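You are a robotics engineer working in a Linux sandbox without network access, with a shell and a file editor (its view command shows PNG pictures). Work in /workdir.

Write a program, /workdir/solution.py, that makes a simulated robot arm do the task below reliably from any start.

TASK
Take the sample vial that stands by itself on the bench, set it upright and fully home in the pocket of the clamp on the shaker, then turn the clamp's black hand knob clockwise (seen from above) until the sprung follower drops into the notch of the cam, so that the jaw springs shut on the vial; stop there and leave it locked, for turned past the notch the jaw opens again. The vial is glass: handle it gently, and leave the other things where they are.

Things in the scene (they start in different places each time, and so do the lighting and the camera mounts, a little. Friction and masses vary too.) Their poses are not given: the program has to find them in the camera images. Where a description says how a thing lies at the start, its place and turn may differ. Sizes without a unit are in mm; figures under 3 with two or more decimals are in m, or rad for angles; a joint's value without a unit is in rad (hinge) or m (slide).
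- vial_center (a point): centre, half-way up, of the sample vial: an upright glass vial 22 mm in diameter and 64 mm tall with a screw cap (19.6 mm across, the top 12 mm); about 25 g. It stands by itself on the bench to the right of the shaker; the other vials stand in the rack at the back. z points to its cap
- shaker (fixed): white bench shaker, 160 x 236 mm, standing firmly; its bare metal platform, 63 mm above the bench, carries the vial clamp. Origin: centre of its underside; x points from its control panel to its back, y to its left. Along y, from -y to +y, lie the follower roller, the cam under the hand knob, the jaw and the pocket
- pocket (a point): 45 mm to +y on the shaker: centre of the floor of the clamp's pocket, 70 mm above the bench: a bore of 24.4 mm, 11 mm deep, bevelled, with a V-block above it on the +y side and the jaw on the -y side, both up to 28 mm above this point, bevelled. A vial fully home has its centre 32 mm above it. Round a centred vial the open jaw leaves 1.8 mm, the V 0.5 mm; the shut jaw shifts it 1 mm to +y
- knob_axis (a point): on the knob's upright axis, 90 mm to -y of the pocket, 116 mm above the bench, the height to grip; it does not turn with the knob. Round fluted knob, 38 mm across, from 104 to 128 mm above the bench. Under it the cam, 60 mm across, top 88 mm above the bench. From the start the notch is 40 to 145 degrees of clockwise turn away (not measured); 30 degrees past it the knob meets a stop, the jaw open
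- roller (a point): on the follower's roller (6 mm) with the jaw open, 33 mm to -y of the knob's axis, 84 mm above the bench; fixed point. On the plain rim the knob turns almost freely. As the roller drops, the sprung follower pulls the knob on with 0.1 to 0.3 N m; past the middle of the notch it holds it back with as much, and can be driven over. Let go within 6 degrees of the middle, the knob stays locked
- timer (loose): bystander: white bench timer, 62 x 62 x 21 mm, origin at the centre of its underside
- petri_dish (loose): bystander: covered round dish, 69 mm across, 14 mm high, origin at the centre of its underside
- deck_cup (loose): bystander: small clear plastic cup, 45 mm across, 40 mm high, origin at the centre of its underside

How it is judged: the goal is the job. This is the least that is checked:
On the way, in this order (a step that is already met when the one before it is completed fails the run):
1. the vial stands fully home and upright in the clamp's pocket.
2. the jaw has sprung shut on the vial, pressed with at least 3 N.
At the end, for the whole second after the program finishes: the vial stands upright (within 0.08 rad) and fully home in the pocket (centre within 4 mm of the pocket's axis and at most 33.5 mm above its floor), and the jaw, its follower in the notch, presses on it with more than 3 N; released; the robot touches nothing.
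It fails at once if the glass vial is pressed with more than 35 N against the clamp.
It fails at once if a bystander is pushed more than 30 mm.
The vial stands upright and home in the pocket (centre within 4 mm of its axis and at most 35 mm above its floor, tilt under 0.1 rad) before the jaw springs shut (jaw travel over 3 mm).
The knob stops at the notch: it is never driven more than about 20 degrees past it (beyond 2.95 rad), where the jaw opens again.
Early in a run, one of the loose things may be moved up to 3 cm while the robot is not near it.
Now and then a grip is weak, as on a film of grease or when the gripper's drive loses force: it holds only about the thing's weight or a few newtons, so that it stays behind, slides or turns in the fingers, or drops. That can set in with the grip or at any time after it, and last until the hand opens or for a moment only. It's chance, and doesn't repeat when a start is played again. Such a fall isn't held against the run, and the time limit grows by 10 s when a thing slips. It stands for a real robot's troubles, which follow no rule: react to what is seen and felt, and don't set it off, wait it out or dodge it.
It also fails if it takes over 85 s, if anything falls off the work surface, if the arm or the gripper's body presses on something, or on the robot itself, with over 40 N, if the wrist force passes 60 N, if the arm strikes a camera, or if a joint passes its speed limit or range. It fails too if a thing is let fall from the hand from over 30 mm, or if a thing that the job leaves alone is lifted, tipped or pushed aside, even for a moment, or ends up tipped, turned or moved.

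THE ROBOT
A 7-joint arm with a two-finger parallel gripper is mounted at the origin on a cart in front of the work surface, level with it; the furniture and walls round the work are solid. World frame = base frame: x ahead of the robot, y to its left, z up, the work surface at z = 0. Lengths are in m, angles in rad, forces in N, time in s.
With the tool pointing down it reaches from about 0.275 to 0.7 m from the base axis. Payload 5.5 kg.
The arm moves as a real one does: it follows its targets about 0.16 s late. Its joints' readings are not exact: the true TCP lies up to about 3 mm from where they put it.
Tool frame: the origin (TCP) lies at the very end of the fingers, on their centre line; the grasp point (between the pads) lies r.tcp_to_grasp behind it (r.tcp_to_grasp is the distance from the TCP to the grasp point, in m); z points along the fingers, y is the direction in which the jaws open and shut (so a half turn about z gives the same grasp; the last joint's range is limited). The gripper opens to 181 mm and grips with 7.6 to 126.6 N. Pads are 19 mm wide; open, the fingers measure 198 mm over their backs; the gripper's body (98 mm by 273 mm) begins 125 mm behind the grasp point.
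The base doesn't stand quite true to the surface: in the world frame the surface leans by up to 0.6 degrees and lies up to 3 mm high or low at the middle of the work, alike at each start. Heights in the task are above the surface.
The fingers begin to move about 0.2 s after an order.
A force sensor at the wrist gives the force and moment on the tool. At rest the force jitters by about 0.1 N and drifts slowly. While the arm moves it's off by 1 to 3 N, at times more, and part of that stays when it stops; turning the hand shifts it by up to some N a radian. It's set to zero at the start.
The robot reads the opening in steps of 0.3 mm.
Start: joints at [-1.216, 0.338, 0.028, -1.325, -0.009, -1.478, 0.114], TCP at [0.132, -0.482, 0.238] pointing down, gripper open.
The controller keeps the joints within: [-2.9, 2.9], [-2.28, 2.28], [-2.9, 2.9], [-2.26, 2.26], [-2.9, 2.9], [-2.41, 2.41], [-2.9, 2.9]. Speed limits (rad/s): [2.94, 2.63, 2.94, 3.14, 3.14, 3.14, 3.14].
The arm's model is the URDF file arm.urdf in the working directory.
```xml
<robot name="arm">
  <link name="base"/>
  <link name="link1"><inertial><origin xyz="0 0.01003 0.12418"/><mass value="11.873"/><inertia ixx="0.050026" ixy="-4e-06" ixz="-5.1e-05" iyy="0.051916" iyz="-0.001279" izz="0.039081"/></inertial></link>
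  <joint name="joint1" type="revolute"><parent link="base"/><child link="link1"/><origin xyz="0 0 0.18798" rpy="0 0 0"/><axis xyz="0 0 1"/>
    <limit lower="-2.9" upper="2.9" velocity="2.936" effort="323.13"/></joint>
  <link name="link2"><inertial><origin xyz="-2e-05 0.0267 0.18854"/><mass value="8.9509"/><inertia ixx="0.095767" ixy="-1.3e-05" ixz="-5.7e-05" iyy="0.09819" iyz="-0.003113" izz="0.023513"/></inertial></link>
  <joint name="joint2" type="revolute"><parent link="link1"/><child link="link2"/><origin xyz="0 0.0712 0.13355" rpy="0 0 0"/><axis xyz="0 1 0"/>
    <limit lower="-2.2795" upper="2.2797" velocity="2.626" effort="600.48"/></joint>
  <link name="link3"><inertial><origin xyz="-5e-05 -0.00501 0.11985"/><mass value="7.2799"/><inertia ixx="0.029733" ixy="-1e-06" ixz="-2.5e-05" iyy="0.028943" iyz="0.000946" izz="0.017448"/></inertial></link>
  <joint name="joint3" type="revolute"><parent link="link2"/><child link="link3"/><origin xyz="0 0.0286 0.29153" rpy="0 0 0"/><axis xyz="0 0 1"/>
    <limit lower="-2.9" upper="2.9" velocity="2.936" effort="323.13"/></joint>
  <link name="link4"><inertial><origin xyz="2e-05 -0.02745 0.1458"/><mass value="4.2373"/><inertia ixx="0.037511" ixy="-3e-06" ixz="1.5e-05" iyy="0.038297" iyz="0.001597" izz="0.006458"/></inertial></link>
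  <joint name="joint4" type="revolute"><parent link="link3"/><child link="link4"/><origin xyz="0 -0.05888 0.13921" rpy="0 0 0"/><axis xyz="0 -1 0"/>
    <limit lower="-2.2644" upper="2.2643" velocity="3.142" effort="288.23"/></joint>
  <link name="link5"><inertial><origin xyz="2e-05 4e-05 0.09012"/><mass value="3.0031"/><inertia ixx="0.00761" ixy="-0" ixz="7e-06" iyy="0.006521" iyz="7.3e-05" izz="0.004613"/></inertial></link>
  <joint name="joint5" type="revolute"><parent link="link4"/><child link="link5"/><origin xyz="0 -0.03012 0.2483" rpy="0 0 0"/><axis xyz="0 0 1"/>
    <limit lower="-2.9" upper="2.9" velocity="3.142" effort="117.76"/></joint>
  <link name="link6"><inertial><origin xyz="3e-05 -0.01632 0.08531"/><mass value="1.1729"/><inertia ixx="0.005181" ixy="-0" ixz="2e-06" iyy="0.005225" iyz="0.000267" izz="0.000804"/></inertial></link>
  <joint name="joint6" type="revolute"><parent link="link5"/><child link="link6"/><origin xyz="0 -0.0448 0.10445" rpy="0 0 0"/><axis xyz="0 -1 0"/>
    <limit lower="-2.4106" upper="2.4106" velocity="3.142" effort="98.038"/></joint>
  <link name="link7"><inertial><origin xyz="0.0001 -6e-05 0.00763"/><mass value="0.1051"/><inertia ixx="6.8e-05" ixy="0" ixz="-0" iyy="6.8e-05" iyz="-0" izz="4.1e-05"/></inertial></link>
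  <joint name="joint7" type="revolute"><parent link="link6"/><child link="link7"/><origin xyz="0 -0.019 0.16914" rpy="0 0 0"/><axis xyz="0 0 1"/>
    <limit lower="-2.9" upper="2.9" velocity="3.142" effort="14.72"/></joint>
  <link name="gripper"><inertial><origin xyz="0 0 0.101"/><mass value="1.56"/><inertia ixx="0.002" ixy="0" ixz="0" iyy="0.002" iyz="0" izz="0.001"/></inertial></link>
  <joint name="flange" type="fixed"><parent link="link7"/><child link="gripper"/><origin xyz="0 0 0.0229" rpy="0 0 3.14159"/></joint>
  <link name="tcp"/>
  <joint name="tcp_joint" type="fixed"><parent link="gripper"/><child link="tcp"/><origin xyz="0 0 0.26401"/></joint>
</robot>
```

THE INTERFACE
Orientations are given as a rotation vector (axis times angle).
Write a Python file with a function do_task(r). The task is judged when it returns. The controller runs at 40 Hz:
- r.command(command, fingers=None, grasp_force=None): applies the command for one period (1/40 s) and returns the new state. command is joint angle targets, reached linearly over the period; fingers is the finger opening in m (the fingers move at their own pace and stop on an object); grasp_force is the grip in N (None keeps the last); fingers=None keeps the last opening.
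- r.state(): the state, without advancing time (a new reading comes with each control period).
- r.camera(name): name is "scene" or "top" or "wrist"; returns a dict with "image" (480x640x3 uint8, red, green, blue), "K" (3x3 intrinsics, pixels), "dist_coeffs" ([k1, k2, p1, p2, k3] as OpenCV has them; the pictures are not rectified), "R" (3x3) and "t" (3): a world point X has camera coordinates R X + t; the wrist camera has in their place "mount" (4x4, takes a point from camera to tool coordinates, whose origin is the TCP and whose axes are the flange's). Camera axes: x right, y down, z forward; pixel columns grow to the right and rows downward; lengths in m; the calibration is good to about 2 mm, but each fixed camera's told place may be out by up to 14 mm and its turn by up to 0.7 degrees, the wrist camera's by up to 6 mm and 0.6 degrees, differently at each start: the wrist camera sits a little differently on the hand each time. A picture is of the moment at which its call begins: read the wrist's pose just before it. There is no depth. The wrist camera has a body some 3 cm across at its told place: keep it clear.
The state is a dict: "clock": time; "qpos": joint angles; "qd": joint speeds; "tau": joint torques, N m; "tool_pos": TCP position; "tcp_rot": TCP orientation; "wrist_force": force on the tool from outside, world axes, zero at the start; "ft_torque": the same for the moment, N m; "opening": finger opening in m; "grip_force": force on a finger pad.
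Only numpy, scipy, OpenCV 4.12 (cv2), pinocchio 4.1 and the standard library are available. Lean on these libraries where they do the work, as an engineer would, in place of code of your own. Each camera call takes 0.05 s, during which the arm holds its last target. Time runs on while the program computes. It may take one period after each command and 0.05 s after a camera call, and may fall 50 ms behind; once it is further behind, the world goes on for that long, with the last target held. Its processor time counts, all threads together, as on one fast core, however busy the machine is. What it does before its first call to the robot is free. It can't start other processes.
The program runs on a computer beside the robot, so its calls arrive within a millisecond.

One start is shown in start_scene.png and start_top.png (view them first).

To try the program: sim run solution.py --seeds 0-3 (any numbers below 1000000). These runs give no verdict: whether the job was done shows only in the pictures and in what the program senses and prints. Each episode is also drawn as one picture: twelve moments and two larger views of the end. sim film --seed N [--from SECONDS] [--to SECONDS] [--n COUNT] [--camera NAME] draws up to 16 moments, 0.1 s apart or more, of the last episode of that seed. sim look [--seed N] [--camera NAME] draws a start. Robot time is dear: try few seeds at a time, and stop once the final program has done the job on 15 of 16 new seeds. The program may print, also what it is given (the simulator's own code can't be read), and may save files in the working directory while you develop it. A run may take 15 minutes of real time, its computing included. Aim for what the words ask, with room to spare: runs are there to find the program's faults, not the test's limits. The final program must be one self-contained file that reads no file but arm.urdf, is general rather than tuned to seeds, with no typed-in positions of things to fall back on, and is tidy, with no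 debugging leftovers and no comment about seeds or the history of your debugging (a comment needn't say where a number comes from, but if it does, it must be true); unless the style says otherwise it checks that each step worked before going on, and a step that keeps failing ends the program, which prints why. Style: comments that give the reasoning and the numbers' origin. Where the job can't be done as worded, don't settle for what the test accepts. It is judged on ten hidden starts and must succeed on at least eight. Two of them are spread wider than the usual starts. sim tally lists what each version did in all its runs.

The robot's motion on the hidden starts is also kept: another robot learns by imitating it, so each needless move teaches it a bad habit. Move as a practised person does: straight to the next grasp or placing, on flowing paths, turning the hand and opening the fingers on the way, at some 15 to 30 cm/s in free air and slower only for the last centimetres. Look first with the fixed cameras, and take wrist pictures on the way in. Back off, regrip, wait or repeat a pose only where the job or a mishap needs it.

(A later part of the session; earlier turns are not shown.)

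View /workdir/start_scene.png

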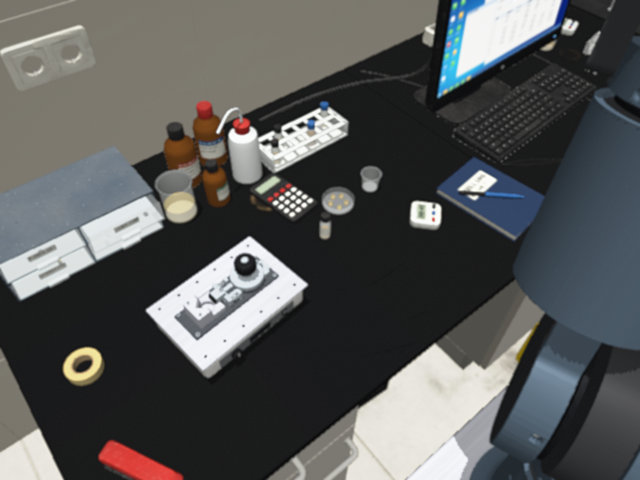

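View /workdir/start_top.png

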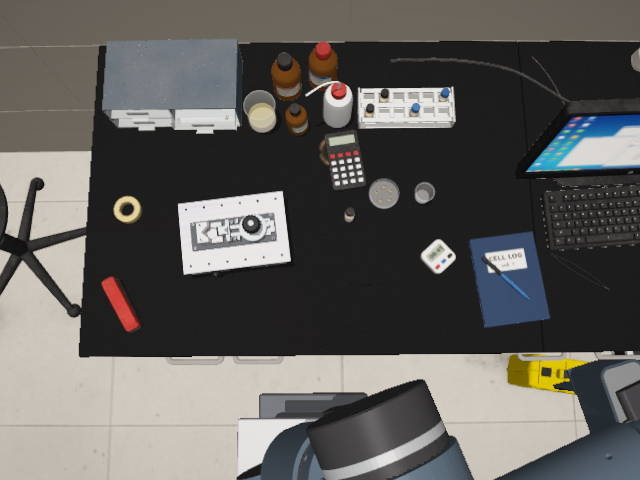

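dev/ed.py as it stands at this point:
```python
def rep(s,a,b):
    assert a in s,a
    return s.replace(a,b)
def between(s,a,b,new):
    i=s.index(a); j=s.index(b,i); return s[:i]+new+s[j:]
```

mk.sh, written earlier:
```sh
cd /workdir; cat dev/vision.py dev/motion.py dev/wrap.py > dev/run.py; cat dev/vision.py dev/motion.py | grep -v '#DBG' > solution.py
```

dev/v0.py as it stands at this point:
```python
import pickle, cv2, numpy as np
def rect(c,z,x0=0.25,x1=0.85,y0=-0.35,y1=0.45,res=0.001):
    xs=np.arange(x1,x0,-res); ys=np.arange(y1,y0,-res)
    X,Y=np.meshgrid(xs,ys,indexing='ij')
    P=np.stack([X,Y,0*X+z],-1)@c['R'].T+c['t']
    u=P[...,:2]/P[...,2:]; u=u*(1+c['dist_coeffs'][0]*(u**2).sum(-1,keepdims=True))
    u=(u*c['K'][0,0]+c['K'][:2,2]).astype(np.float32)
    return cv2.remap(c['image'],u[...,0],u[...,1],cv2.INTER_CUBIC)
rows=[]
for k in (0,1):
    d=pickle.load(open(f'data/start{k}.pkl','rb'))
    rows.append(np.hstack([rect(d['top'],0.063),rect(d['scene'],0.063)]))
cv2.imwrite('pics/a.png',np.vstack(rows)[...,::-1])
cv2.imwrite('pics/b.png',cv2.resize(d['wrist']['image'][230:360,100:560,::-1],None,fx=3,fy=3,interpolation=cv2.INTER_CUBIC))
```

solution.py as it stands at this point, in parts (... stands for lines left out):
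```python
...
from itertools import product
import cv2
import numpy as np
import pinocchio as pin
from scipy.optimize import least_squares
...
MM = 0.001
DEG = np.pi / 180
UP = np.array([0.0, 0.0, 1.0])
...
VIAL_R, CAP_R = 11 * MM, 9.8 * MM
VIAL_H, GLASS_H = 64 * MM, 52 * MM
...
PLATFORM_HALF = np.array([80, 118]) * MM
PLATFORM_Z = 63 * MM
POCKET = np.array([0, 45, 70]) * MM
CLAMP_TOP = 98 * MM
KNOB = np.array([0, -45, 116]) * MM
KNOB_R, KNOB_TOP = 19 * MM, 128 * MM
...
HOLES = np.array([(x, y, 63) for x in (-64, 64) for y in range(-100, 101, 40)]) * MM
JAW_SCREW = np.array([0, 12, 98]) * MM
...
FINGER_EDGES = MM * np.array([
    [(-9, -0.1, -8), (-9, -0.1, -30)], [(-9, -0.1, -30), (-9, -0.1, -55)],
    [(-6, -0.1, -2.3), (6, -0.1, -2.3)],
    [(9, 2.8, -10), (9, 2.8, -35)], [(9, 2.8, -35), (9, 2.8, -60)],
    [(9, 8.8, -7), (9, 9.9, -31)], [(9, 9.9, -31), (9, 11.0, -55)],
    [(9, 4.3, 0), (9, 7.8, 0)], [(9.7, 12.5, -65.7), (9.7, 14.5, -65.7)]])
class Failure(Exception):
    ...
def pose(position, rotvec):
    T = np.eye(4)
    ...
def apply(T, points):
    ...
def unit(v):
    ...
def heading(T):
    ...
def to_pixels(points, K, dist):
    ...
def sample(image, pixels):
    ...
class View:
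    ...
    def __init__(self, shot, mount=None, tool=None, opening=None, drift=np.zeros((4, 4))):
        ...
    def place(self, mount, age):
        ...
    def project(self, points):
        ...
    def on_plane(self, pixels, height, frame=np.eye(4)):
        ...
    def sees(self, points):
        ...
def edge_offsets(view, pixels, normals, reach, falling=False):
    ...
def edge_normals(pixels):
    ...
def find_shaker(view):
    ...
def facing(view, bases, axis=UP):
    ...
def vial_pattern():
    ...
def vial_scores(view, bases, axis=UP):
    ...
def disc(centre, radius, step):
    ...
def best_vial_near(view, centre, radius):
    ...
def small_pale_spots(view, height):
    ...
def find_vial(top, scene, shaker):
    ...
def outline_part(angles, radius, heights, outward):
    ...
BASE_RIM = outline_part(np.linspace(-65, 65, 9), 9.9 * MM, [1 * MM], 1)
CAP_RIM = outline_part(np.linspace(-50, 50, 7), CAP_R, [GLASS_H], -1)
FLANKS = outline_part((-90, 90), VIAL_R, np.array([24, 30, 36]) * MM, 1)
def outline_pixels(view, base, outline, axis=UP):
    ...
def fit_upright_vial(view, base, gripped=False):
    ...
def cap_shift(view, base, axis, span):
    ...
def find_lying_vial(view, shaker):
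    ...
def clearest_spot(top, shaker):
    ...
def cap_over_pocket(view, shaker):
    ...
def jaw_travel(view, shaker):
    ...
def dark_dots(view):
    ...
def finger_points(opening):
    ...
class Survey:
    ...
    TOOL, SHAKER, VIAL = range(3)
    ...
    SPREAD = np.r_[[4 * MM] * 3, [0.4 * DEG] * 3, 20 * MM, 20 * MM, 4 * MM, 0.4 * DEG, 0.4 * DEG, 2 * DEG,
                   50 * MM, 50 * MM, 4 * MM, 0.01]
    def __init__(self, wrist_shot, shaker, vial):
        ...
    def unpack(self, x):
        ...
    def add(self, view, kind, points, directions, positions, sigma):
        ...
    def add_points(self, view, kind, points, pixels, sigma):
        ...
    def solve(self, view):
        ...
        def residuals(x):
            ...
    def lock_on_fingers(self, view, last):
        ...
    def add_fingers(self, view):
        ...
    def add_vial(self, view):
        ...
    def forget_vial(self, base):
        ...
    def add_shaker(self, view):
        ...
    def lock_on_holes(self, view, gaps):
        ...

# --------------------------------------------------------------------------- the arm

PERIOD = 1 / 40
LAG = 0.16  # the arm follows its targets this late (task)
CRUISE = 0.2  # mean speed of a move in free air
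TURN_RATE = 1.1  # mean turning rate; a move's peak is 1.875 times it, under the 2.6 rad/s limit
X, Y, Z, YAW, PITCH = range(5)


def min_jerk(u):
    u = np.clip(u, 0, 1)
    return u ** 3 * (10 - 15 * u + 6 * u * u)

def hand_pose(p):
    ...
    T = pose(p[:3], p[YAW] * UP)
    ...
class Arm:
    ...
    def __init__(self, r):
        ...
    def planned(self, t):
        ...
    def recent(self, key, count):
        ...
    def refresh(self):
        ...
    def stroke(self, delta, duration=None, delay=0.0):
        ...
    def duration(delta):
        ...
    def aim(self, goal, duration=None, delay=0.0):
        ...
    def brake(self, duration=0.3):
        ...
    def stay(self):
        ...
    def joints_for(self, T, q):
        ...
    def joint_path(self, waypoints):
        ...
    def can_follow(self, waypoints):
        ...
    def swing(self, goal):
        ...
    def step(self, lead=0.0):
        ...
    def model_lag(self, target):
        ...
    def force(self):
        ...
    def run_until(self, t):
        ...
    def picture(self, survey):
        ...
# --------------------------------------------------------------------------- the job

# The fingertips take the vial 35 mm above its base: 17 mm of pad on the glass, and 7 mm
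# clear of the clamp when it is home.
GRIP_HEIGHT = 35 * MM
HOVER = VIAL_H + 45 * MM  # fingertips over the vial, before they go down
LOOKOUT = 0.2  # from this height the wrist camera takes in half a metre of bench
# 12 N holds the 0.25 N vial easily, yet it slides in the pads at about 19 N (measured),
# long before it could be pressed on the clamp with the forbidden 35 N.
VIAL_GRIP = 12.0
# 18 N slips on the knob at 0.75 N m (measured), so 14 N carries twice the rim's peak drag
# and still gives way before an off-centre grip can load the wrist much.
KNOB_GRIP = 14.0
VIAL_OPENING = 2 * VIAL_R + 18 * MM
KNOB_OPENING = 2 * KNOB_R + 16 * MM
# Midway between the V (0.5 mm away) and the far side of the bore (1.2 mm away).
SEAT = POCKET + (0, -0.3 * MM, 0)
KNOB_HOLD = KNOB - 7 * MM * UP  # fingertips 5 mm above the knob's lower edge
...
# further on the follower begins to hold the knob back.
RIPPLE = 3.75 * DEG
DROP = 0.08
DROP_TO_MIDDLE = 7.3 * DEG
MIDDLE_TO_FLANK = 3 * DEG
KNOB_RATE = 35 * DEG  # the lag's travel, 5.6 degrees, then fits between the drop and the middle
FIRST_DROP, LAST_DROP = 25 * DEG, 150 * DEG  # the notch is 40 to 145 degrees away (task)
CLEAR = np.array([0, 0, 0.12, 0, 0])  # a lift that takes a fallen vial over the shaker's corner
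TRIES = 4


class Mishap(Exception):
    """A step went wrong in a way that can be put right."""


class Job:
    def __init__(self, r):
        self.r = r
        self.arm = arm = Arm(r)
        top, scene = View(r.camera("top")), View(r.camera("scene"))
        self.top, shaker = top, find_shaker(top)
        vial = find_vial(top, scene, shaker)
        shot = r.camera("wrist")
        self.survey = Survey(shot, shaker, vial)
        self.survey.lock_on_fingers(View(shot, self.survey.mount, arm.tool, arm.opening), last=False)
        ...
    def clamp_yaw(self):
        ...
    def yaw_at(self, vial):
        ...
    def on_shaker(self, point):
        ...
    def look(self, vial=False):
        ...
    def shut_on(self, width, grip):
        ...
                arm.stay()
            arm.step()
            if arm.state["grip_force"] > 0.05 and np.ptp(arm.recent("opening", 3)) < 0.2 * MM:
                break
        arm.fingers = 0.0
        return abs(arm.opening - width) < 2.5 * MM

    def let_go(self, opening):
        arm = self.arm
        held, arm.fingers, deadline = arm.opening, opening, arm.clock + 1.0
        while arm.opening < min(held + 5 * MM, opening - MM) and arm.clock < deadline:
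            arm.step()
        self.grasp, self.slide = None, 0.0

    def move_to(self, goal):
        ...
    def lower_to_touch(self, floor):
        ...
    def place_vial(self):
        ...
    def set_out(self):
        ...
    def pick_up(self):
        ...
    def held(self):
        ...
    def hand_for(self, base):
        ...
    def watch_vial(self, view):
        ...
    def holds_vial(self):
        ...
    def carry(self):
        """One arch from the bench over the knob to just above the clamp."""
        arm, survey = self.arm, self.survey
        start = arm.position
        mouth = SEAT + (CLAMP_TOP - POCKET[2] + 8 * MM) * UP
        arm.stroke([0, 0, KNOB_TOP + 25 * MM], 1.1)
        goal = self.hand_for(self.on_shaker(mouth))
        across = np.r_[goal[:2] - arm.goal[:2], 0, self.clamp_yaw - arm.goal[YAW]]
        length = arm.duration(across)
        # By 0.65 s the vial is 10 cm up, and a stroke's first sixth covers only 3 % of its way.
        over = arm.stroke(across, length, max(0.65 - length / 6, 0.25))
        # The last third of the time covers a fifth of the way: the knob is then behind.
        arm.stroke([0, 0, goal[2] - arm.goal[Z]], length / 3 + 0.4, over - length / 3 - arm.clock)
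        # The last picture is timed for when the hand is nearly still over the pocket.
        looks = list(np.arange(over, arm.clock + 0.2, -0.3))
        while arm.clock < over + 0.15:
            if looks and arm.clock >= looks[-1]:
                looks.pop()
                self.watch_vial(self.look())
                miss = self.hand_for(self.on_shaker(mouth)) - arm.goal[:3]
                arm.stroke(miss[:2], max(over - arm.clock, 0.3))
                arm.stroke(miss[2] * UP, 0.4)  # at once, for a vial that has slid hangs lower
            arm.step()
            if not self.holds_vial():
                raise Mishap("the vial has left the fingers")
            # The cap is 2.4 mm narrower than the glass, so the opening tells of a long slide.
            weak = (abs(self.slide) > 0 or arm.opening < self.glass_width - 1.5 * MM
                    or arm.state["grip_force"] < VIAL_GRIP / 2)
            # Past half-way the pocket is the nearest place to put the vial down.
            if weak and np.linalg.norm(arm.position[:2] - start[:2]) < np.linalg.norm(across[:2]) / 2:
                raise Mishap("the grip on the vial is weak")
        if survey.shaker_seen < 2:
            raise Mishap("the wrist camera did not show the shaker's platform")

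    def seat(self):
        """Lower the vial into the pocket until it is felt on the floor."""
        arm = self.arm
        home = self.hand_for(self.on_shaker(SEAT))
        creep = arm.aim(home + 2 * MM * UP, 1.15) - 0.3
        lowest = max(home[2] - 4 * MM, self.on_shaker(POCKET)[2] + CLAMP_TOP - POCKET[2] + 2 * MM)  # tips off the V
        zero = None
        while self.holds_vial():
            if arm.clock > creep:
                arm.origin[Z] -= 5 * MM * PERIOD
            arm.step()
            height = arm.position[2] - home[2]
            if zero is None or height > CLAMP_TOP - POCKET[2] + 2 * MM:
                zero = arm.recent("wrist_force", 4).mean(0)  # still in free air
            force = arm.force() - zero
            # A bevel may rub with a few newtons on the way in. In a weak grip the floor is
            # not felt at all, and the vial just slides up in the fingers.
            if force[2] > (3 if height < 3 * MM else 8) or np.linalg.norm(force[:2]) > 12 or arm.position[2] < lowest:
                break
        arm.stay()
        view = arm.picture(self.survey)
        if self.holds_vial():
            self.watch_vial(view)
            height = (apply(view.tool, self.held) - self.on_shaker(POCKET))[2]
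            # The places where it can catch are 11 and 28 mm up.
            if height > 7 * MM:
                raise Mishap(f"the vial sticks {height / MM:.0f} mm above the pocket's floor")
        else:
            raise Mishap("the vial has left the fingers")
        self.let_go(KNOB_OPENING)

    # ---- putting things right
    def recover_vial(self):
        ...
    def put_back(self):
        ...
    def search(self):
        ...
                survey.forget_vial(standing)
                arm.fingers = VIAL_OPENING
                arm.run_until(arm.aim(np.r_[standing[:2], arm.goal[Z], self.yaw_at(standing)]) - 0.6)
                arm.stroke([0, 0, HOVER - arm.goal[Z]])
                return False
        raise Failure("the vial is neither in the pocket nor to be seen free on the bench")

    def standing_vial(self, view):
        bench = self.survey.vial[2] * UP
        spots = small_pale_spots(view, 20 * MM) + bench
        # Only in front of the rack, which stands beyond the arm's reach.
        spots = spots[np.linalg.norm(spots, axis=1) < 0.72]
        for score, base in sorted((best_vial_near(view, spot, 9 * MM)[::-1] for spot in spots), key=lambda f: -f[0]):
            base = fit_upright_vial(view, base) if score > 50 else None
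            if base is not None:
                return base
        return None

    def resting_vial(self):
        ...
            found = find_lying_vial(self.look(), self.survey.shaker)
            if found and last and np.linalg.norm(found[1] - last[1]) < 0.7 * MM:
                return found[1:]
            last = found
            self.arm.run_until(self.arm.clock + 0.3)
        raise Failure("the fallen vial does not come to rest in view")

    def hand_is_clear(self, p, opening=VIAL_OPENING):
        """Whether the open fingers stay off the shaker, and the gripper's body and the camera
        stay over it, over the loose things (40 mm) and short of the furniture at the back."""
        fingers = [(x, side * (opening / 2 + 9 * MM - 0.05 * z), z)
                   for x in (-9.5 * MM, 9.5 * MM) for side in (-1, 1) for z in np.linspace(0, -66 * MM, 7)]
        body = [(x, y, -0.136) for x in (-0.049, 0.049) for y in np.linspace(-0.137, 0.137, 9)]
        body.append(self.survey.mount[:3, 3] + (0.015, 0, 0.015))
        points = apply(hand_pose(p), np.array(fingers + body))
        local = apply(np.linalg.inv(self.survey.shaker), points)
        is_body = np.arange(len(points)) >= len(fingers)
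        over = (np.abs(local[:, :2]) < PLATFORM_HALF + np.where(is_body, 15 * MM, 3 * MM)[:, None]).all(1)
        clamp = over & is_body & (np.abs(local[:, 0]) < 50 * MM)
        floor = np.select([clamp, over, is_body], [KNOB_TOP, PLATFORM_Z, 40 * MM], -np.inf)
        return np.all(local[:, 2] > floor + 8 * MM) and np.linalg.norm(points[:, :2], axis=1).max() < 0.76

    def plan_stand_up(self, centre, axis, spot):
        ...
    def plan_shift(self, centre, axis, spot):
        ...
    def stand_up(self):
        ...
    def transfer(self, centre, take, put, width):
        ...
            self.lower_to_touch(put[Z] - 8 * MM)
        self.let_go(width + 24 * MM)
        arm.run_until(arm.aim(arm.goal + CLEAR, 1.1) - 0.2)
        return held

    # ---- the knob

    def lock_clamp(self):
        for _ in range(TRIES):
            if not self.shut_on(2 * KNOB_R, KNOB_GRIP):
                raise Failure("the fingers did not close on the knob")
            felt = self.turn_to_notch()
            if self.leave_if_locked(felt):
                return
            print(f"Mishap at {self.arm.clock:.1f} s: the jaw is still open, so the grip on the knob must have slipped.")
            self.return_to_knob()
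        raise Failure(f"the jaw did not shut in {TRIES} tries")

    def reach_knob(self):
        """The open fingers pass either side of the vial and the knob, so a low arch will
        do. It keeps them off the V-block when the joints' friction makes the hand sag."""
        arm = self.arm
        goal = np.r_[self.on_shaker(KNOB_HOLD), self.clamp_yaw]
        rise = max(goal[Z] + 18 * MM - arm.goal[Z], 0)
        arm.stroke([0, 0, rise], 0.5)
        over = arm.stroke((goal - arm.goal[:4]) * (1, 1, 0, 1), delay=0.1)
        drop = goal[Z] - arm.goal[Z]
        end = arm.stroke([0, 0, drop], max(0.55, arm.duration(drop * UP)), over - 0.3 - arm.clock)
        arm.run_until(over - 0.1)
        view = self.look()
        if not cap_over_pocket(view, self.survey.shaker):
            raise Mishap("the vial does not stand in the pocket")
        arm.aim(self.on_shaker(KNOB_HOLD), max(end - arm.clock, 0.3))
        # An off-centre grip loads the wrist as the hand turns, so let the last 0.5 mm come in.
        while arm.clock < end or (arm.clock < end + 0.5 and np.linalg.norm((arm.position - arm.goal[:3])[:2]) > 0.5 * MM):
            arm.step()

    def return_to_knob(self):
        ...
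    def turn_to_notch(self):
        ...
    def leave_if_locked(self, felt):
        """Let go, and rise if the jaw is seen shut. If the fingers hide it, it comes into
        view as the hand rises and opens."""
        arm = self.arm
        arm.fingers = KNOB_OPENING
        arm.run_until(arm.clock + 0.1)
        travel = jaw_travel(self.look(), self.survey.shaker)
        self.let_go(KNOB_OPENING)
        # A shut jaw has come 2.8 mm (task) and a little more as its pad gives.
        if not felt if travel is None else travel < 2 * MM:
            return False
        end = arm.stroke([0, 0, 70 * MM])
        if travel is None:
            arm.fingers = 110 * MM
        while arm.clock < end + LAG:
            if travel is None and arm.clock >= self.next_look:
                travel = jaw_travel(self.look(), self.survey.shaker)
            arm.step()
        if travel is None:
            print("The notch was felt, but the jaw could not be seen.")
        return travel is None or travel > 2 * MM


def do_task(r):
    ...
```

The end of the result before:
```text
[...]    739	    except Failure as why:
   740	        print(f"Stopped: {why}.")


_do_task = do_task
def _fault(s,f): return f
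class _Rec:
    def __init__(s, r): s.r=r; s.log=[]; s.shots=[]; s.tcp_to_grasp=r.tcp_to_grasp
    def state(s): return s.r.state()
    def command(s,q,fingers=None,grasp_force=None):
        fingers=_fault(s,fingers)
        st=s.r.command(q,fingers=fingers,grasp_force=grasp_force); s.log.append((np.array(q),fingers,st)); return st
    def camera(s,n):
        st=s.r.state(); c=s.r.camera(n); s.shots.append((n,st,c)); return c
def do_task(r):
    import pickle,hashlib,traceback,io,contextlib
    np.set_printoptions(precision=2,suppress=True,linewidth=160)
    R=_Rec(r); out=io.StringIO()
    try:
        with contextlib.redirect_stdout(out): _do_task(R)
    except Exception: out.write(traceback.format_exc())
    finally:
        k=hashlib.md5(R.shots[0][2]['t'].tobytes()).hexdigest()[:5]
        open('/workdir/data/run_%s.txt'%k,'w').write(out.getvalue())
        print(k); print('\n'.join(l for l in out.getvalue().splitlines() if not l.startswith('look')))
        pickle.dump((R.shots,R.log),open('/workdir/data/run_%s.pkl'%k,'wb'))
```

```bash
cd /workdir && cp -r dev dev_bak_pre_final && cat > dev/e_final.py <<'EOF'
from ed import *
s=open('/workdir/dev/motion.py').read()
s=rep(s,'''# 12 N holds the 0.25 N vial easily, yet it slides in the pads at about 19 N (measured),
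# long before it could be pressed on the clamp with the forbidden 35 N.
VIAL_GRIP = 12.0''','''# In a 12 N grip the vial slides at about 19 N (measured). So 10 N holds its 0.25 N easily, and
# gives way long before it could be pressed on the clamp with the forbidden 35 N.
VIAL_GRIP = 10.0''')
s=rep(s,"X, Y, Z, YAW, PITCH = range(5)","Z, YAW, PITCH = 2, 3, 4  # places in a hand pose (x, y, z, yaw, pitch)")
s=rep(s,'''        creep = arm.aim(home + 2 * MM * UP, 1.15) - 0.3
''','''        # The floor is mostly met within 1 mm of where it is expected (measured), so only the
        # last millimetre or two is crept, at 5 mm/s.
        creep = arm.aim(home + 1.2 * MM * UP, 1.15) - 0.3
''')
s=rep(s,"(3 if height < 3 * MM else 8)","(3 if height < 3 * MM else 7)")
s=between(s,'''        view = arm.picture(self.survey)
        if self.holds_vial():
            self.watch_vial(view)
            height''','''        self.let_go(KNOB_OPENING)

    # ---- putting''','''        if not self.holds_vial():
            raise Mishap("the vial has left the fingers")
        view = arm.picture(self.survey)
        self.watch_vial(view)
        height = (apply(view.tool, self.held) - self.on_shaker(POCKET))[2]
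        print('seat', round(arm.clock,2), (arm.position - home) * 1e3, force, height*1e3) #DBG
        # The places where it can catch are 11 and 28 mm up (task).
        if height > 7 * MM:
            raise Mishap(f"the vial sticks {height / MM:.0f} mm above the pocket's floor")
        print(f"Vial set down with {force[2]:.1f} N, {height / MM:+.1f} mm from the expected floor.")
''')
s=rep(s,'''        zero = None
        while self.holds_vial():''','''        zero = force = None
        while self.holds_vial():''')
s=rep(s,'''        arm.aim(self.on_shaker(KNOB_HOLD), max(end - arm.clock, 0.3))
''','''        arm.aim(self.on_shaker(KNOB_HOLD), max(end - arm.clock, 0.3))
        arm.fingers = 2 * KNOB_R + 8 * MM  # the knob's place is now known to about 1 mm
''')
s=rep(s,'''        # A shut jaw has come 2.8 mm (task) and a little more as its pad gives.
        if not felt if travel is None else travel < 2 * MM:
            return False
''','''        locked = felt if travel is None else travel > JAW_SHUT
        if not locked:
            return False
''')
s=rep(s,'''            print("The notch was felt, but the jaw could not be seen.")
        return travel is None or travel > 2 * MM
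''','''            print("The notch was felt, but the jaw could not be seen.")
            return True
        print(f"The notch was {'felt' if felt else 'not felt'}, and the jaw has come {travel / MM:.1f} mm.")
        return travel > JAW_SHUT
''')
s=rep(s,'''CLEAR = np.array''','''JAW_SHUT = 2 * MM  # the jaw's screw is seen to move 3 to 4 mm as it shuts (measured)
CLEAR = np.array''')
s=rep(s,'''    def lock_clamp(self):
''','''    def lock_clamp(self):
        """Grip the knob and turn it until the jaw is shut."""
''')
s=rep(s,'''    def hand_is_clear''','''    def hand_is_clear''')
s=rep(s,'''    def standing_vial(self, view):
''','''    def standing_vial(self, view):
        """The base of an upright vial in a wrist picture, or None."""
''')
s=rep(s,'''    def let_go(self, opening):
''','''    def let_go(self, opening):
        """Open the fingers, and wait only until they are off the thing."""
''')
s=rep(s,'''class Job:
''','''class Job:
    """The steps of the task, each with its check and its remedy."""

''')
open('/workdir/dev/motion.py','w').write(s)
EOF
python dev/e_final.py && sh dev/mk.sh && python -m pyflakes solution.py 2>&1 | head; python - <<'EOF'
import ast,re,collections
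src=open('/workdir/solution.py').read(); t=ast.parse(src)
names=collections.Counter(re.findall(r'[A-Za-z_]\w*',src))
defs=set()
for n in ast.walk(t):
    if isinstance(n,(ast.FunctionDef,ast.ClassDef)): defs.add(n.name)
    if isinstance(n,ast.Name) and isinstance(n.ctx,ast.Store): defs.add(n.id)
    if isinstance(n,ast.Attribute) and isinstance(n.ctx,ast.Store): defs.add(n.attr)
print([d for d in defs if names[d]<2])
for f in ast.walk(t):
    if isinstance(f,ast.FunctionDef):
        st={n.id for n in ast.walk(f) if isinstance(n,ast.Name) and isinstance(n.ctx,ast.Store)}|{a.arg for a in f.args.args}
        ld={n.id for n in ast.walk(f) if isinstance(n,ast.Name) and isinstance(n.ctx,ast.Load)}
        if st-ld-{'_','self'}: print(f.name,st-ld)
print(len(src.splitlines()), max(map(len,src.splitlines())))
EOF
grep -n -i 'seed\|dbg\|print' solution.py; grep -h '^jaw \|^seat' data/run_*.txt | grep -v end | awk '{print $1,$2,$NF}' | grep jaw | awk '{print $2}' | sort -n | uniq -c | head -30
```

```text
['do_task']
1316 128
882:                print(f"Mishap at {self.arm.clock:.1f} s: {what}.")
1024:        print(f"Vial set down with {force[2]:.1f} N, {height / MM:+.1f} mm from the expected floor.")
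1216:            print(f"Mishap at {self.arm.clock:.1f} s: the jaw is still open, so the grip on the knob must have slipped.")
1303:            print("The notch was felt, but the jaw could not be seen.")
1305:        print(f"The notch was {'felt' if felt else 'not felt'}, and the jaw has come {travel / MM:.1f} mm.")
1314:        print("The vial is in the pocket and the clamp is locked.")
1316:        print(f"Stopped: {why}.")
      8 None
      1 2.4204773066051484
      1 3.1235483176800733
      1 3.349184625627305
      2 3.3999999999999986
      4 3.599999999999999
      3 3.799999999999999
      5 3.9999999999999982
      1 4.199999999999999
```

```bash
cd /workdir && sed -i 's/is seen to move 3 to 4 mm as it shuts/is seen to move some 3.5 mm as it shuts/' dev/motion.py && sh dev/mk.sh && md5sum solution.py && sim run solution.py --seeds 100-103
```

```text
99847f1337891daf2c30c455dffe3d8c  solution.py
seed 100: ran (15.2 s)
  peaks (forces smoothed over 0.04 s; joint_speed as a share of its limit): {'wrist_N': 18.8, 'joint_speed': 0.47}
  printed:
    Vial set down with 4.6 N, -0.0 mm from the expected floor.
    The notch was felt, and the jaw has come 3.8 mm.
    The vial is in the pocket and the clamp is locked.
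seed 101: ran (14.47 s)
  peaks (forces smoothed over 0.04 s; joint_speed as a share of its limit): {'wrist_N': 15.31, 'joint_speed': 0.34}
  printed:
    Vial set down with 5.4 N, -0.4 mm from the expected floor.
    The notch was felt, and the jaw has come 3.8 mm.
    The vial is in the pocket and the clamp is locked.
seed 102: ran (16.15 s)
  peaks (forces smoothed over 0.04 s; joint_speed as a share of its limit): {'wrist_N': 10.75, 'joint_speed': 0.34}
  printed:
    Vial set down with 6.0 N, -1.3 mm from the expected floor.
    The notch was felt, and the jaw has come 3.8 mm.
    The vial is in the pocket and the clamp is locked.
seed 103: ran (14.32 s)
  peaks (forces smoothed over 0.04 s; joint_speed as a share of its limit): {'wrist_N': 11.09, 'joint_speed': 0.49}
  printed:
    Vial set down with 5.6 N, -1.5 mm from the expected floor.
    The notch was felt, and the jaw has come 3.6 mm.
    The vial is in the pocket and the clamp is locked.
seed 100 drawn, picture: /workdir/pics/film_65_100.png
seed 101 drawn, picture: /workdir/pics/film_65_101.png
seed 102 drawn, picture: /workdir/pics/film_65_102.png
seed 103 drawn, picture: /workdir/pics/film_65_103.png
4 run
```

View /workdir/pics/film_65_100.png

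View /workdir/pics/film_65_102.png

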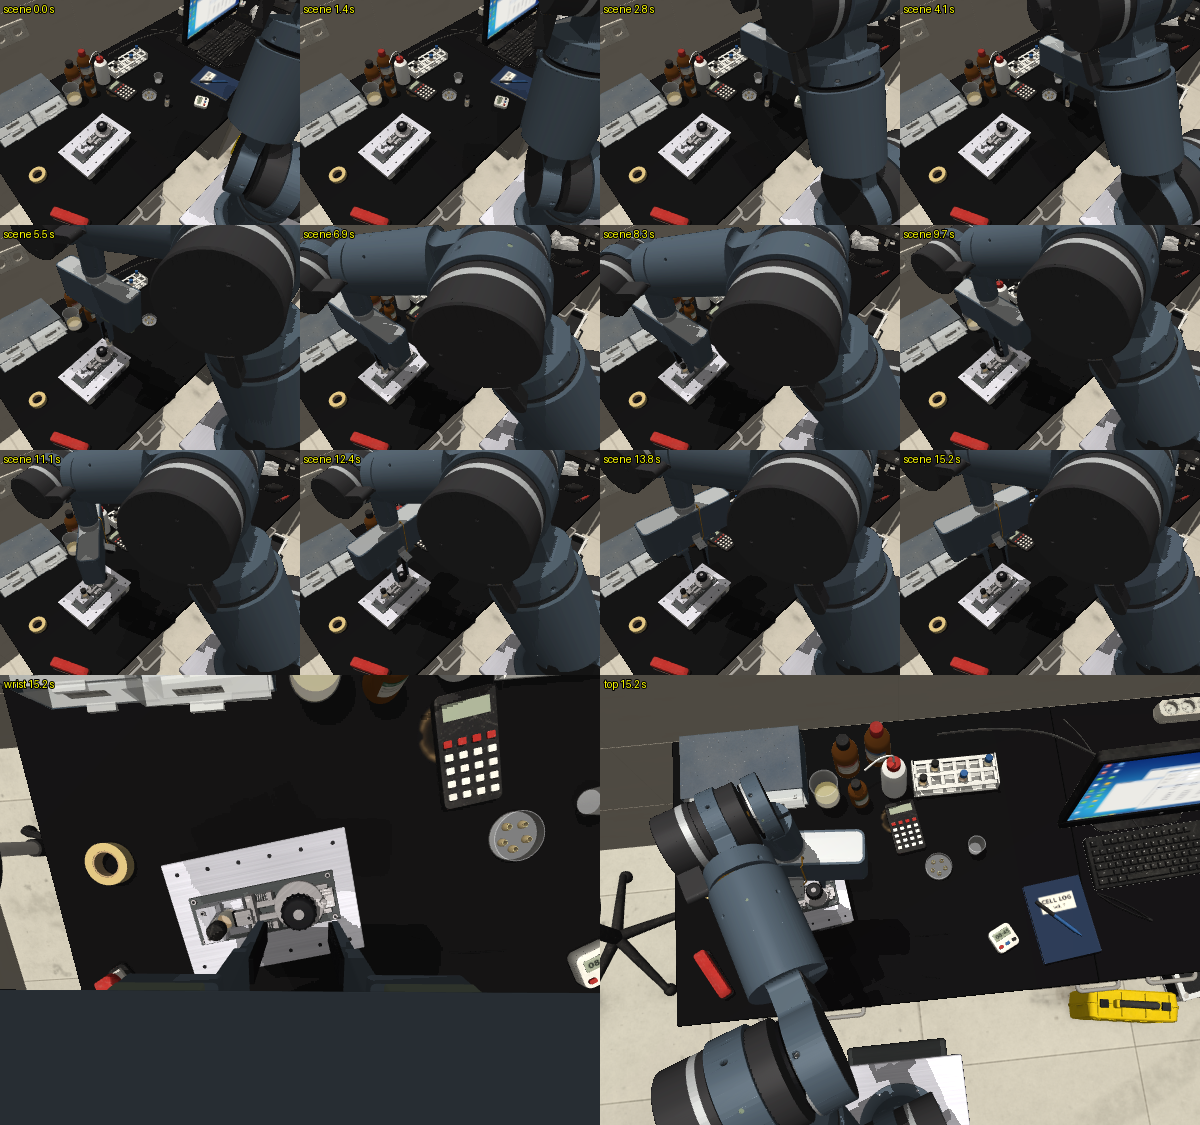

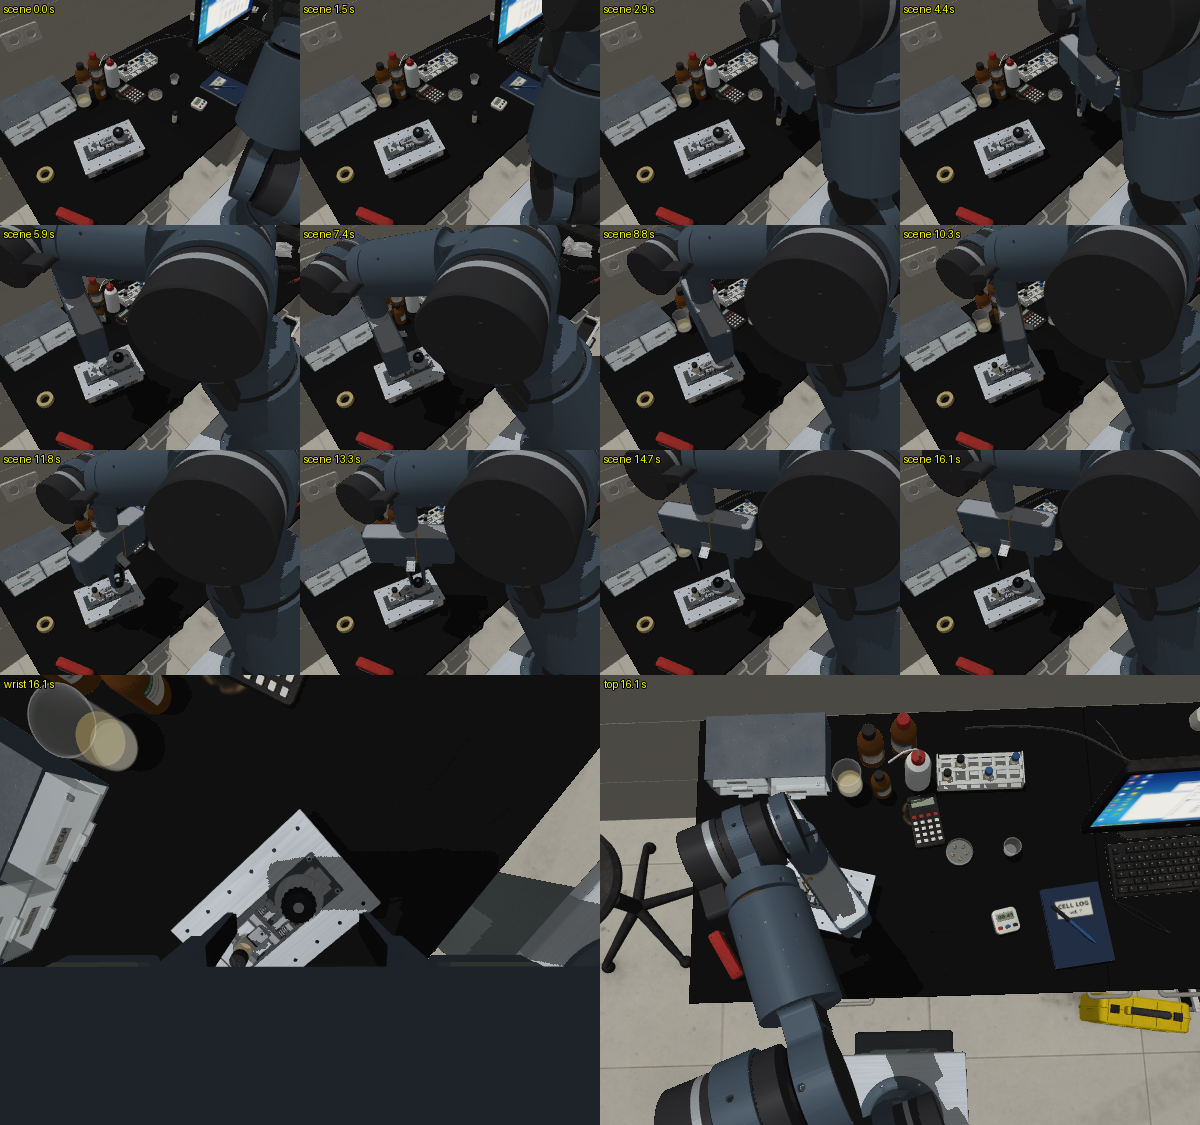

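```bash
cd /workdir && sed -i 's/The floor is mostly met within 1 mm of where it is expected (measured), so only the/The floor is mostly met 0 to 2 mm below where it is expected (measured), so only the/; s/# last millimetre or two is crept, at 5 mm\/s./# last millimetres are crept, at 5 mm\/s./' dev/motion.py && sh dev/mk.sh && grep -n -A2 'floor is mostly' solution.py && sim run solution.py --seeds 104-109
```

```text
998:        # The floor is mostly met 0 to 2 mm below where it is expected (measured), so only the
999-        # last millimetres are crept, at 5 mm/s.
1000-        creep = arm.aim(home + 1.2 * MM * UP, 1.15) - 0.3
seed 104: ran (15.35 s)
  peaks (forces smoothed over 0.04 s; joint_speed as a share of its limit): {'wrist_N': 20.63, 'joint_speed': 0.41}
  printed:
    Vial set down with 7.9 N, -1.1 mm from the expected floor.
    The notch was felt, and the jaw has come 4.0 mm.
    The vial is in the pocket and the clamp is locked.
seed 105: ran (15.27 s)
  peaks (forces smoothed over 0.04 s; joint_speed as a share of its limit): {'wrist_N': 11.28, 'joint_speed': 0.36}
  printed:
    Vial set down with 5.4 N, -1.0 mm from the expected floor.
    The notch was felt, and the jaw has come 4.0 mm.
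    The vial is in the pocket and the clamp is locked.
seed 106: ran (13.62 s)
  peaks (forces smoothed over 0.04 s; joint_speed as a share of its limit): {'wrist_N': 14.0, 'joint_speed': 0.48}
  printed:
    Vial set down with 6.5 N, -0.7 mm from the expected floor.
    The notch was felt, and the jaw has come 3.6 mm.
    The vial is in the pocket and the clamp is locked.
seed 107: ran (14.92 s)
  peaks (forces smoothed over 0.04 s; joint_speed as a share of its limit): {'wrist_N': 13.86, 'joint_speed': 0.39}
  printed:
    Vial set down with 7.1 N, -0.6 mm from the expected floor.
    The notch was felt, and the jaw has come 3.6 mm.
    The vial is in the pocket and the clamp is locked.
seed 108: ran (15.32 s)
  peaks (forces smoothed over 0.04 s; joint_speed as a share of its limit): {'wrist_N': 17.39, 'joint_speed': 0.51}
  printed:
    Vial set down with 3.6 N, -0.6 mm from the expected floor.
    The notch was felt, and the jaw has come 3.4 mm.
    The vial is in the pocket and the clamp is locked.
seed 109: ran (15.8 s)
  peaks (forces smoothed over 0.04 s; joint_speed as a share of its limit): {'wrist_N': 14.31, 'joint_speed': 0.32}
  printed:
    Vial set down with 5.7 N, -0.8 mm from the expected floor.
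    The notch was felt, and the jaw has come 3.8 mm.
    The vial is in the pocket and the clamp is locked.
seed 104 drawn, picture: /workdir/pics/film_71_104.png
seed 105 drawn, picture: /workdir/pics/film_71_105.png
seed 106 drawn, picture: /workdir/pics/film_71_106.png
seed 107 drawn, picture: /workdir/pics/film_71_107.png
seed 108 drawn, picture: /workdir/pics/film_71_108.png
seed 109 drawn, picture: /workdir/pics/film_71_109.png
6 run
```

```bash
cd /workdir && sim run solution.py --seeds 110-115
```

```text
seed 110: ran (13.97 s)
  peaks (forces smoothed over 0.04 s; joint_speed as a share of its limit): {'wrist_N': 30.1, 'joint_speed': 0.42}
  printed:
    Vial set down with 5.5 N, -1.2 mm from the expected floor.
    The notch was felt, and the jaw has come 3.8 mm.
    The vial is in the pocket and the clamp is locked.
seed 111: ran (13.95 s)
  peaks (forces smoothed over 0.04 s; joint_speed as a share of its limit): {'wrist_N': 21.79, 'joint_speed': 0.46}
  printed:
    Vial set down with 6.7 N, -0.3 mm from the expected floor.
    The notch was felt, and the jaw has come 3.8 mm.
    The vial is in the pocket and the clamp is locked.
seed 112: ran (16.05 s)
  peaks (forces smoothed over 0.04 s; joint_speed as a share of its limit): {'wrist_N': 16.26, 'joint_speed': 0.44}
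  printed:
    Vial set down with 3.4 N, -0.8 mm from the expected floor.
    The notch was felt, and the jaw has come 3.4 mm.
    The vial is in the pocket and the clamp is locked.
seed 113: ran (14.87 s)
  peaks (forces smoothed over 0.04 s; joint_speed as a share of its limit): {'wrist_N': 16.23, 'joint_speed': 0.39}
  printed:
    Vial set down with 7.1 N, -1.0 mm from the expected floor.
    The notch was felt, and the jaw has come 4.0 mm.
    The vial is in the pocket and the clamp is locked.
seed 114: ran (14.4 s)
  peaks (forces smoothed over 0.04 s; joint_speed as a share of its limit): {'wrist_N': 11.67, 'joint_speed': 0.47}
  printed:
    Vial set down with 5.9 N, -1.2 mm from the expected floor.
    The notch was felt, and the jaw has come 3.6 mm.
    The vial is in the pocket and the clamp is locked.
seed 115: ran (17.2 s)
  peaks (forces smoothed over 0.04 s; joint_speed as a share of its limit): {'wrist_N': 10.07, 'joint_speed': 0.55}
  printed:
    Vial set down with 6.3 N, -1.7 mm from the expected floor.
    The notch was felt, and the jaw has come 3.6 mm.
    The vial is in the pocket and the clamp is locked.
seed 110 drawn, picture: /workdir/pics/film_77_110.png
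seed 111 drawn, picture: /workdir/pics/film_77_111.png
seed 112 drawn, picture: /workdir/pics/film_77_112.png
seed 113 drawn, picture: /workdir/pics/film_77_113.png
seed 114 drawn, picture: /workdir/pics/film_77_114.png
seed 115 drawn, picture: /workdir/pics/film_77_115.png
6 run
```

```bash
cd /workdir && python - <<'EOF'
import cv2,glob,numpy as np
fs=[glob.glob(f'pics/film_*_{s}.png')[-1] for s in range(100,116)]
t=[]
for s,f in zip(range(100,116),fs):
    im=cv2.imread(f)[675:1000,100:500].copy(); cv2.putText(im,str(s),(5,25),0,0.8,(0,255,255),2); t.append(im)
cv2.imwrite('pics/a.png',np.vstack([np.hstack(t[i:i+4]) for i in range(0,16,4)]))
EOF
sim tally | tail -30
```

View /workdir/pics/a.png

View /workdir/pics/film_77_110.png

```text
versions 1-8: 38 runs
version 9, dev/inject_drop.py: 2 runs, on seeds 0-1; peak wrist force 25 N, highest fall 99 mm, largest shift of a thing to be left alone 0 mm
version 10, dev/inject_knob.py: 2 runs, on seeds 2,7; peak wrist force 18 N, highest fall 0 mm, largest shift of a thing to be left alone 0 mm
version 11, dev/inject_drop.py: 3 runs, on seeds 0-1,4; peak wrist force 16 N, highest fall 99 mm, largest shift of a thing to be left alone 0 mm
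version 12, dev/inject_stay.py: 1 runs, on seeds 5; peak wrist force 14 N, highest fall 0 mm, largest shift of a thing to be left alone 0 mm
version 13, dev/inject_miss.py: 1 runs, on seeds 8; peak wrist force 19 N, highest fall 0 mm, largest shift of a thing to be left alone 0 mm
version 14, dev/inject_drop.py: 3 runs, on seeds 0,4,13; peak wrist force 26 N, highest fall 99 mm, largest shift of a thing to be left alone 0 mm
version 15, dev/inject_drop.py: 3 runs, on seeds 0,4,13; peak wrist force 35 N, highest fall 99 mm, largest shift of a thing to be left alone 0 mm
version 16, dev/inject_drop.py: 2 runs, on seeds 4,9; peak wrist force 7 N, highest fall 96 mm, largest shift of a thing to be left alone 0 mm
version 17, dev/inject_drop.py: 2 runs, on seeds 4,14; peak wrist force 25 N, highest fall 125 mm, largest shift of a thing to be left alone 0 mm
version 18, dev/run.py: 4 runs, on seeds 20-23; peak wrist force 27 N, highest fall 0 mm, largest shift of a thing to be left alone 0 mm
version 19, solution.py: 4 runs, on seeds 100-103; peak wrist force 19 N, highest fall 0 mm, largest shift of a thing to be left alone 0 mm
version 20, solution.py as it stands: 12 runs, on seeds 104-115; peak wrist force 30 N, highest fall 0 mm, largest shift of a thing to be left alone 0 mm
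```

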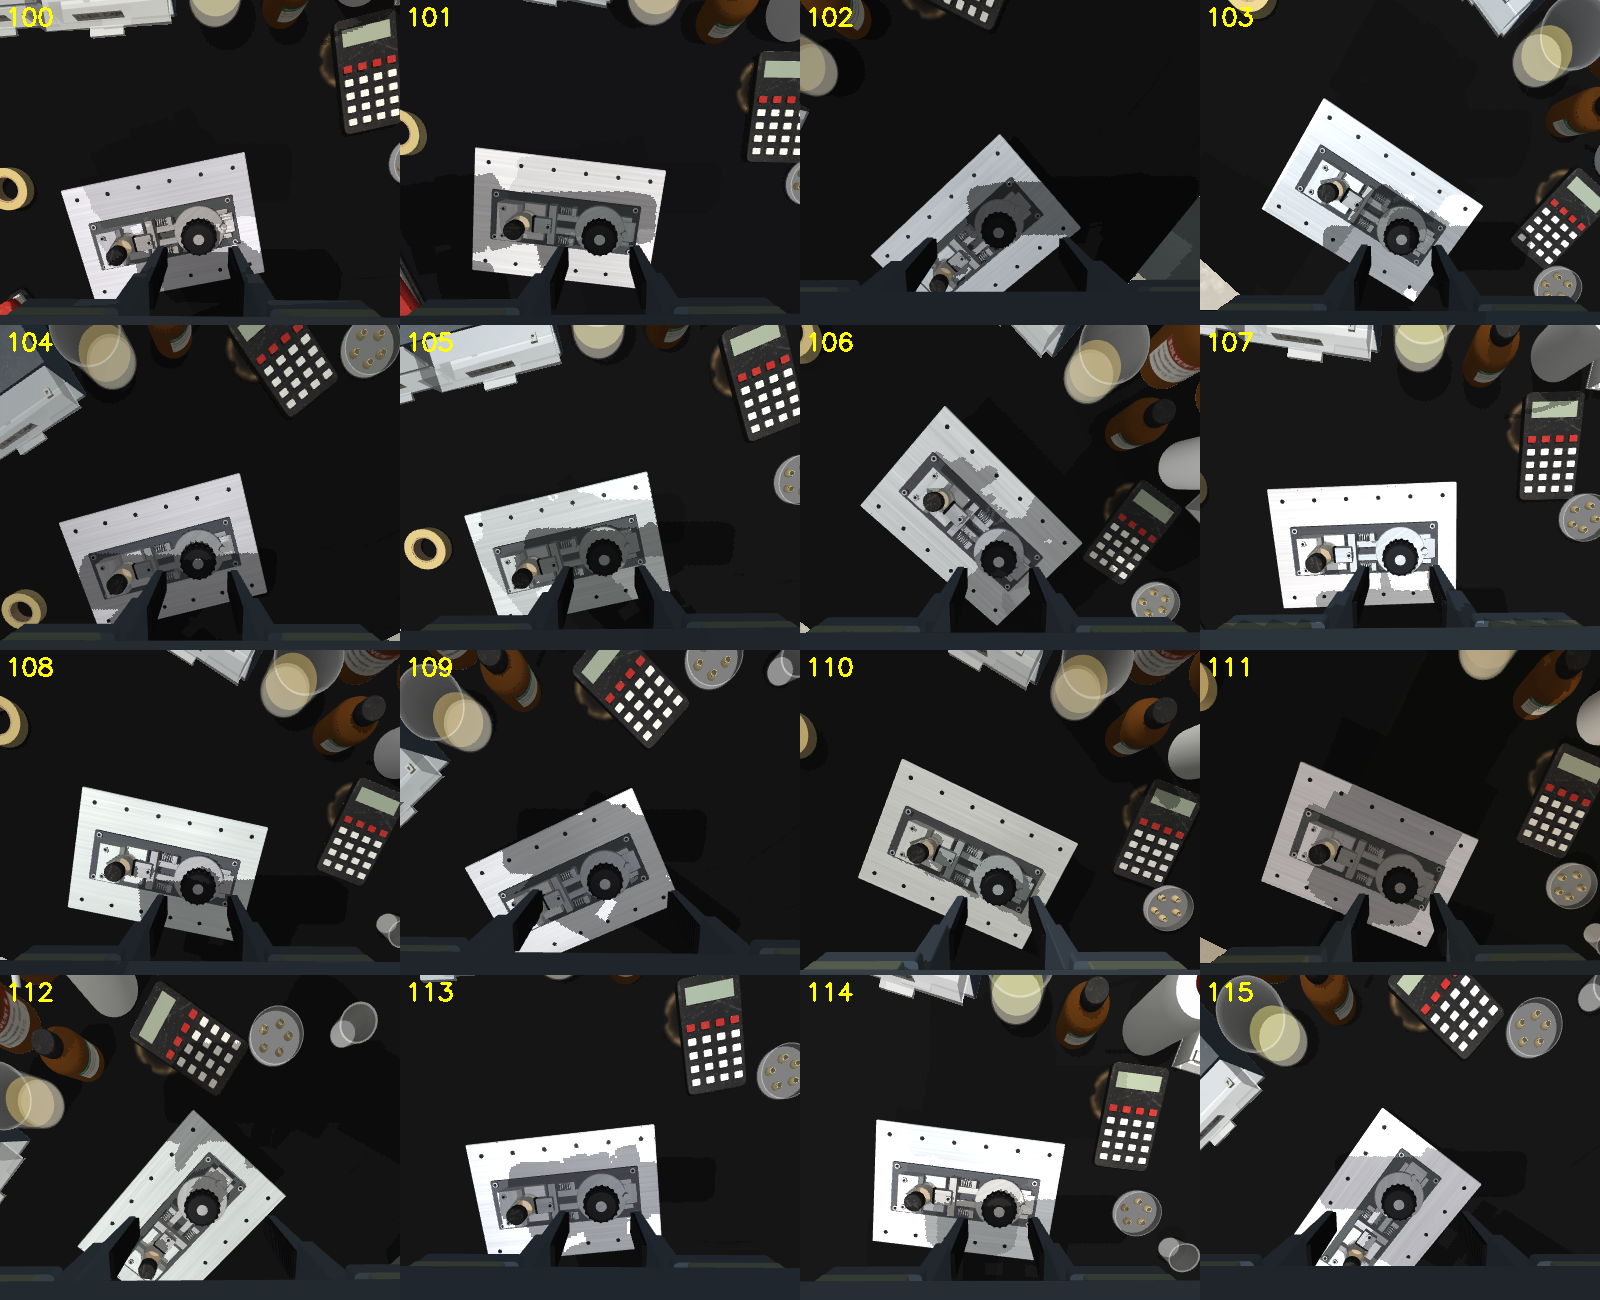

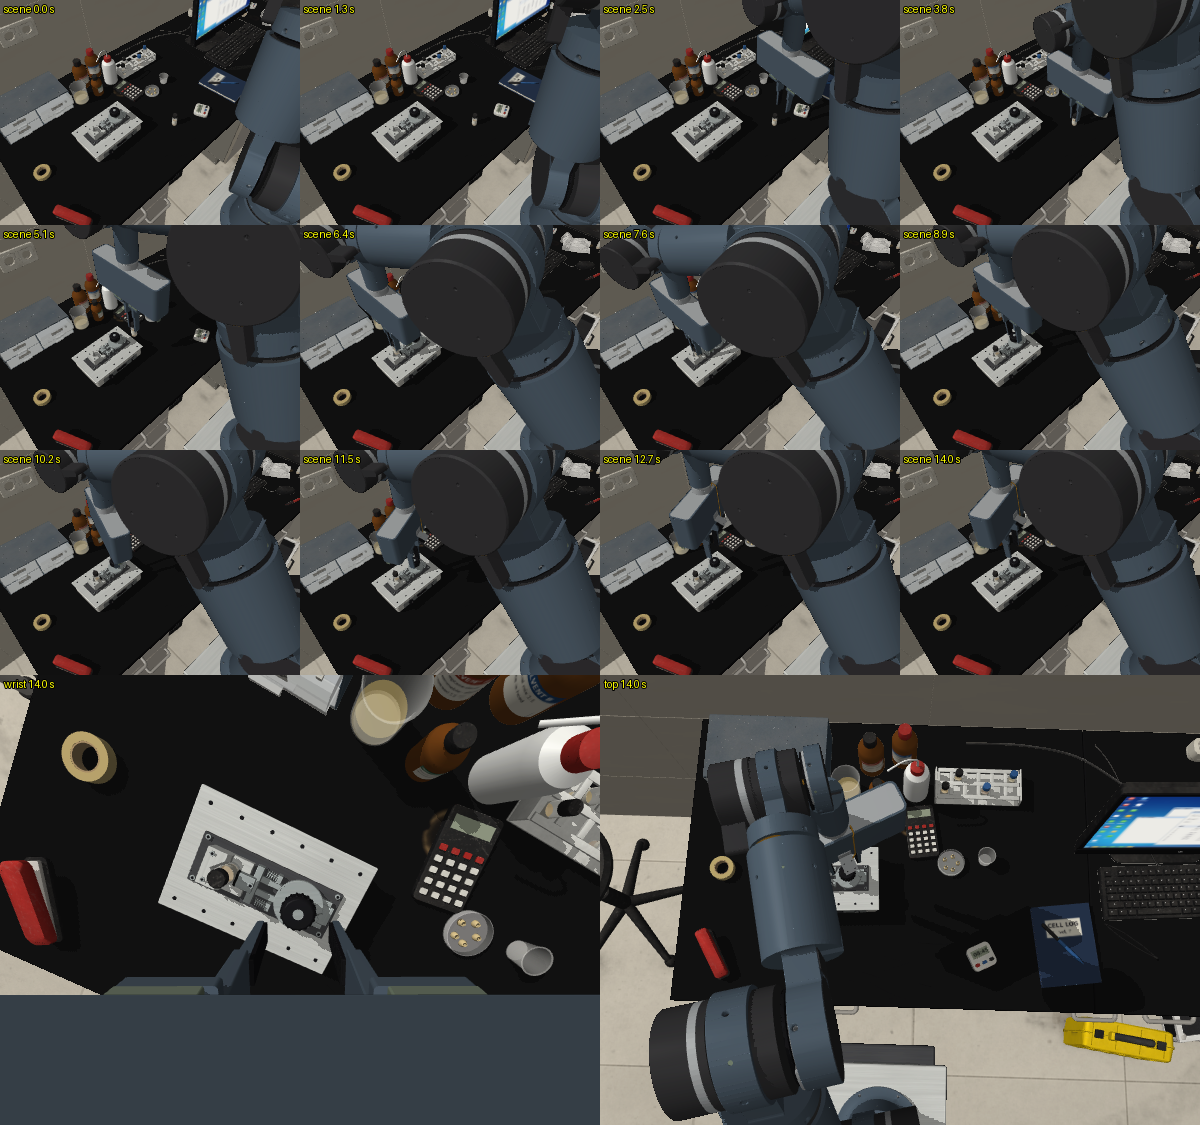

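```bash
cd /workdir && rm -rf dev_bak_pre_final && grep -n '^import\|^from\|open(\|urdf\|DBG' solution.py; sim tally | tail -1
```

```text
11:from itertools import product
13:import cv2
14:import numpy as np
15:import pinocchio as pin
16:from scipy.optimize import least_squares
610:        self.model = pin.buildModelFromUrdf("arm.urdf")
version 20, solution.py as it stands: 12 runs, on seeds 104-115; peak wrist force 30 N, highest fall 0 mm, largest shift of a thing to be left alone 0 mm
```

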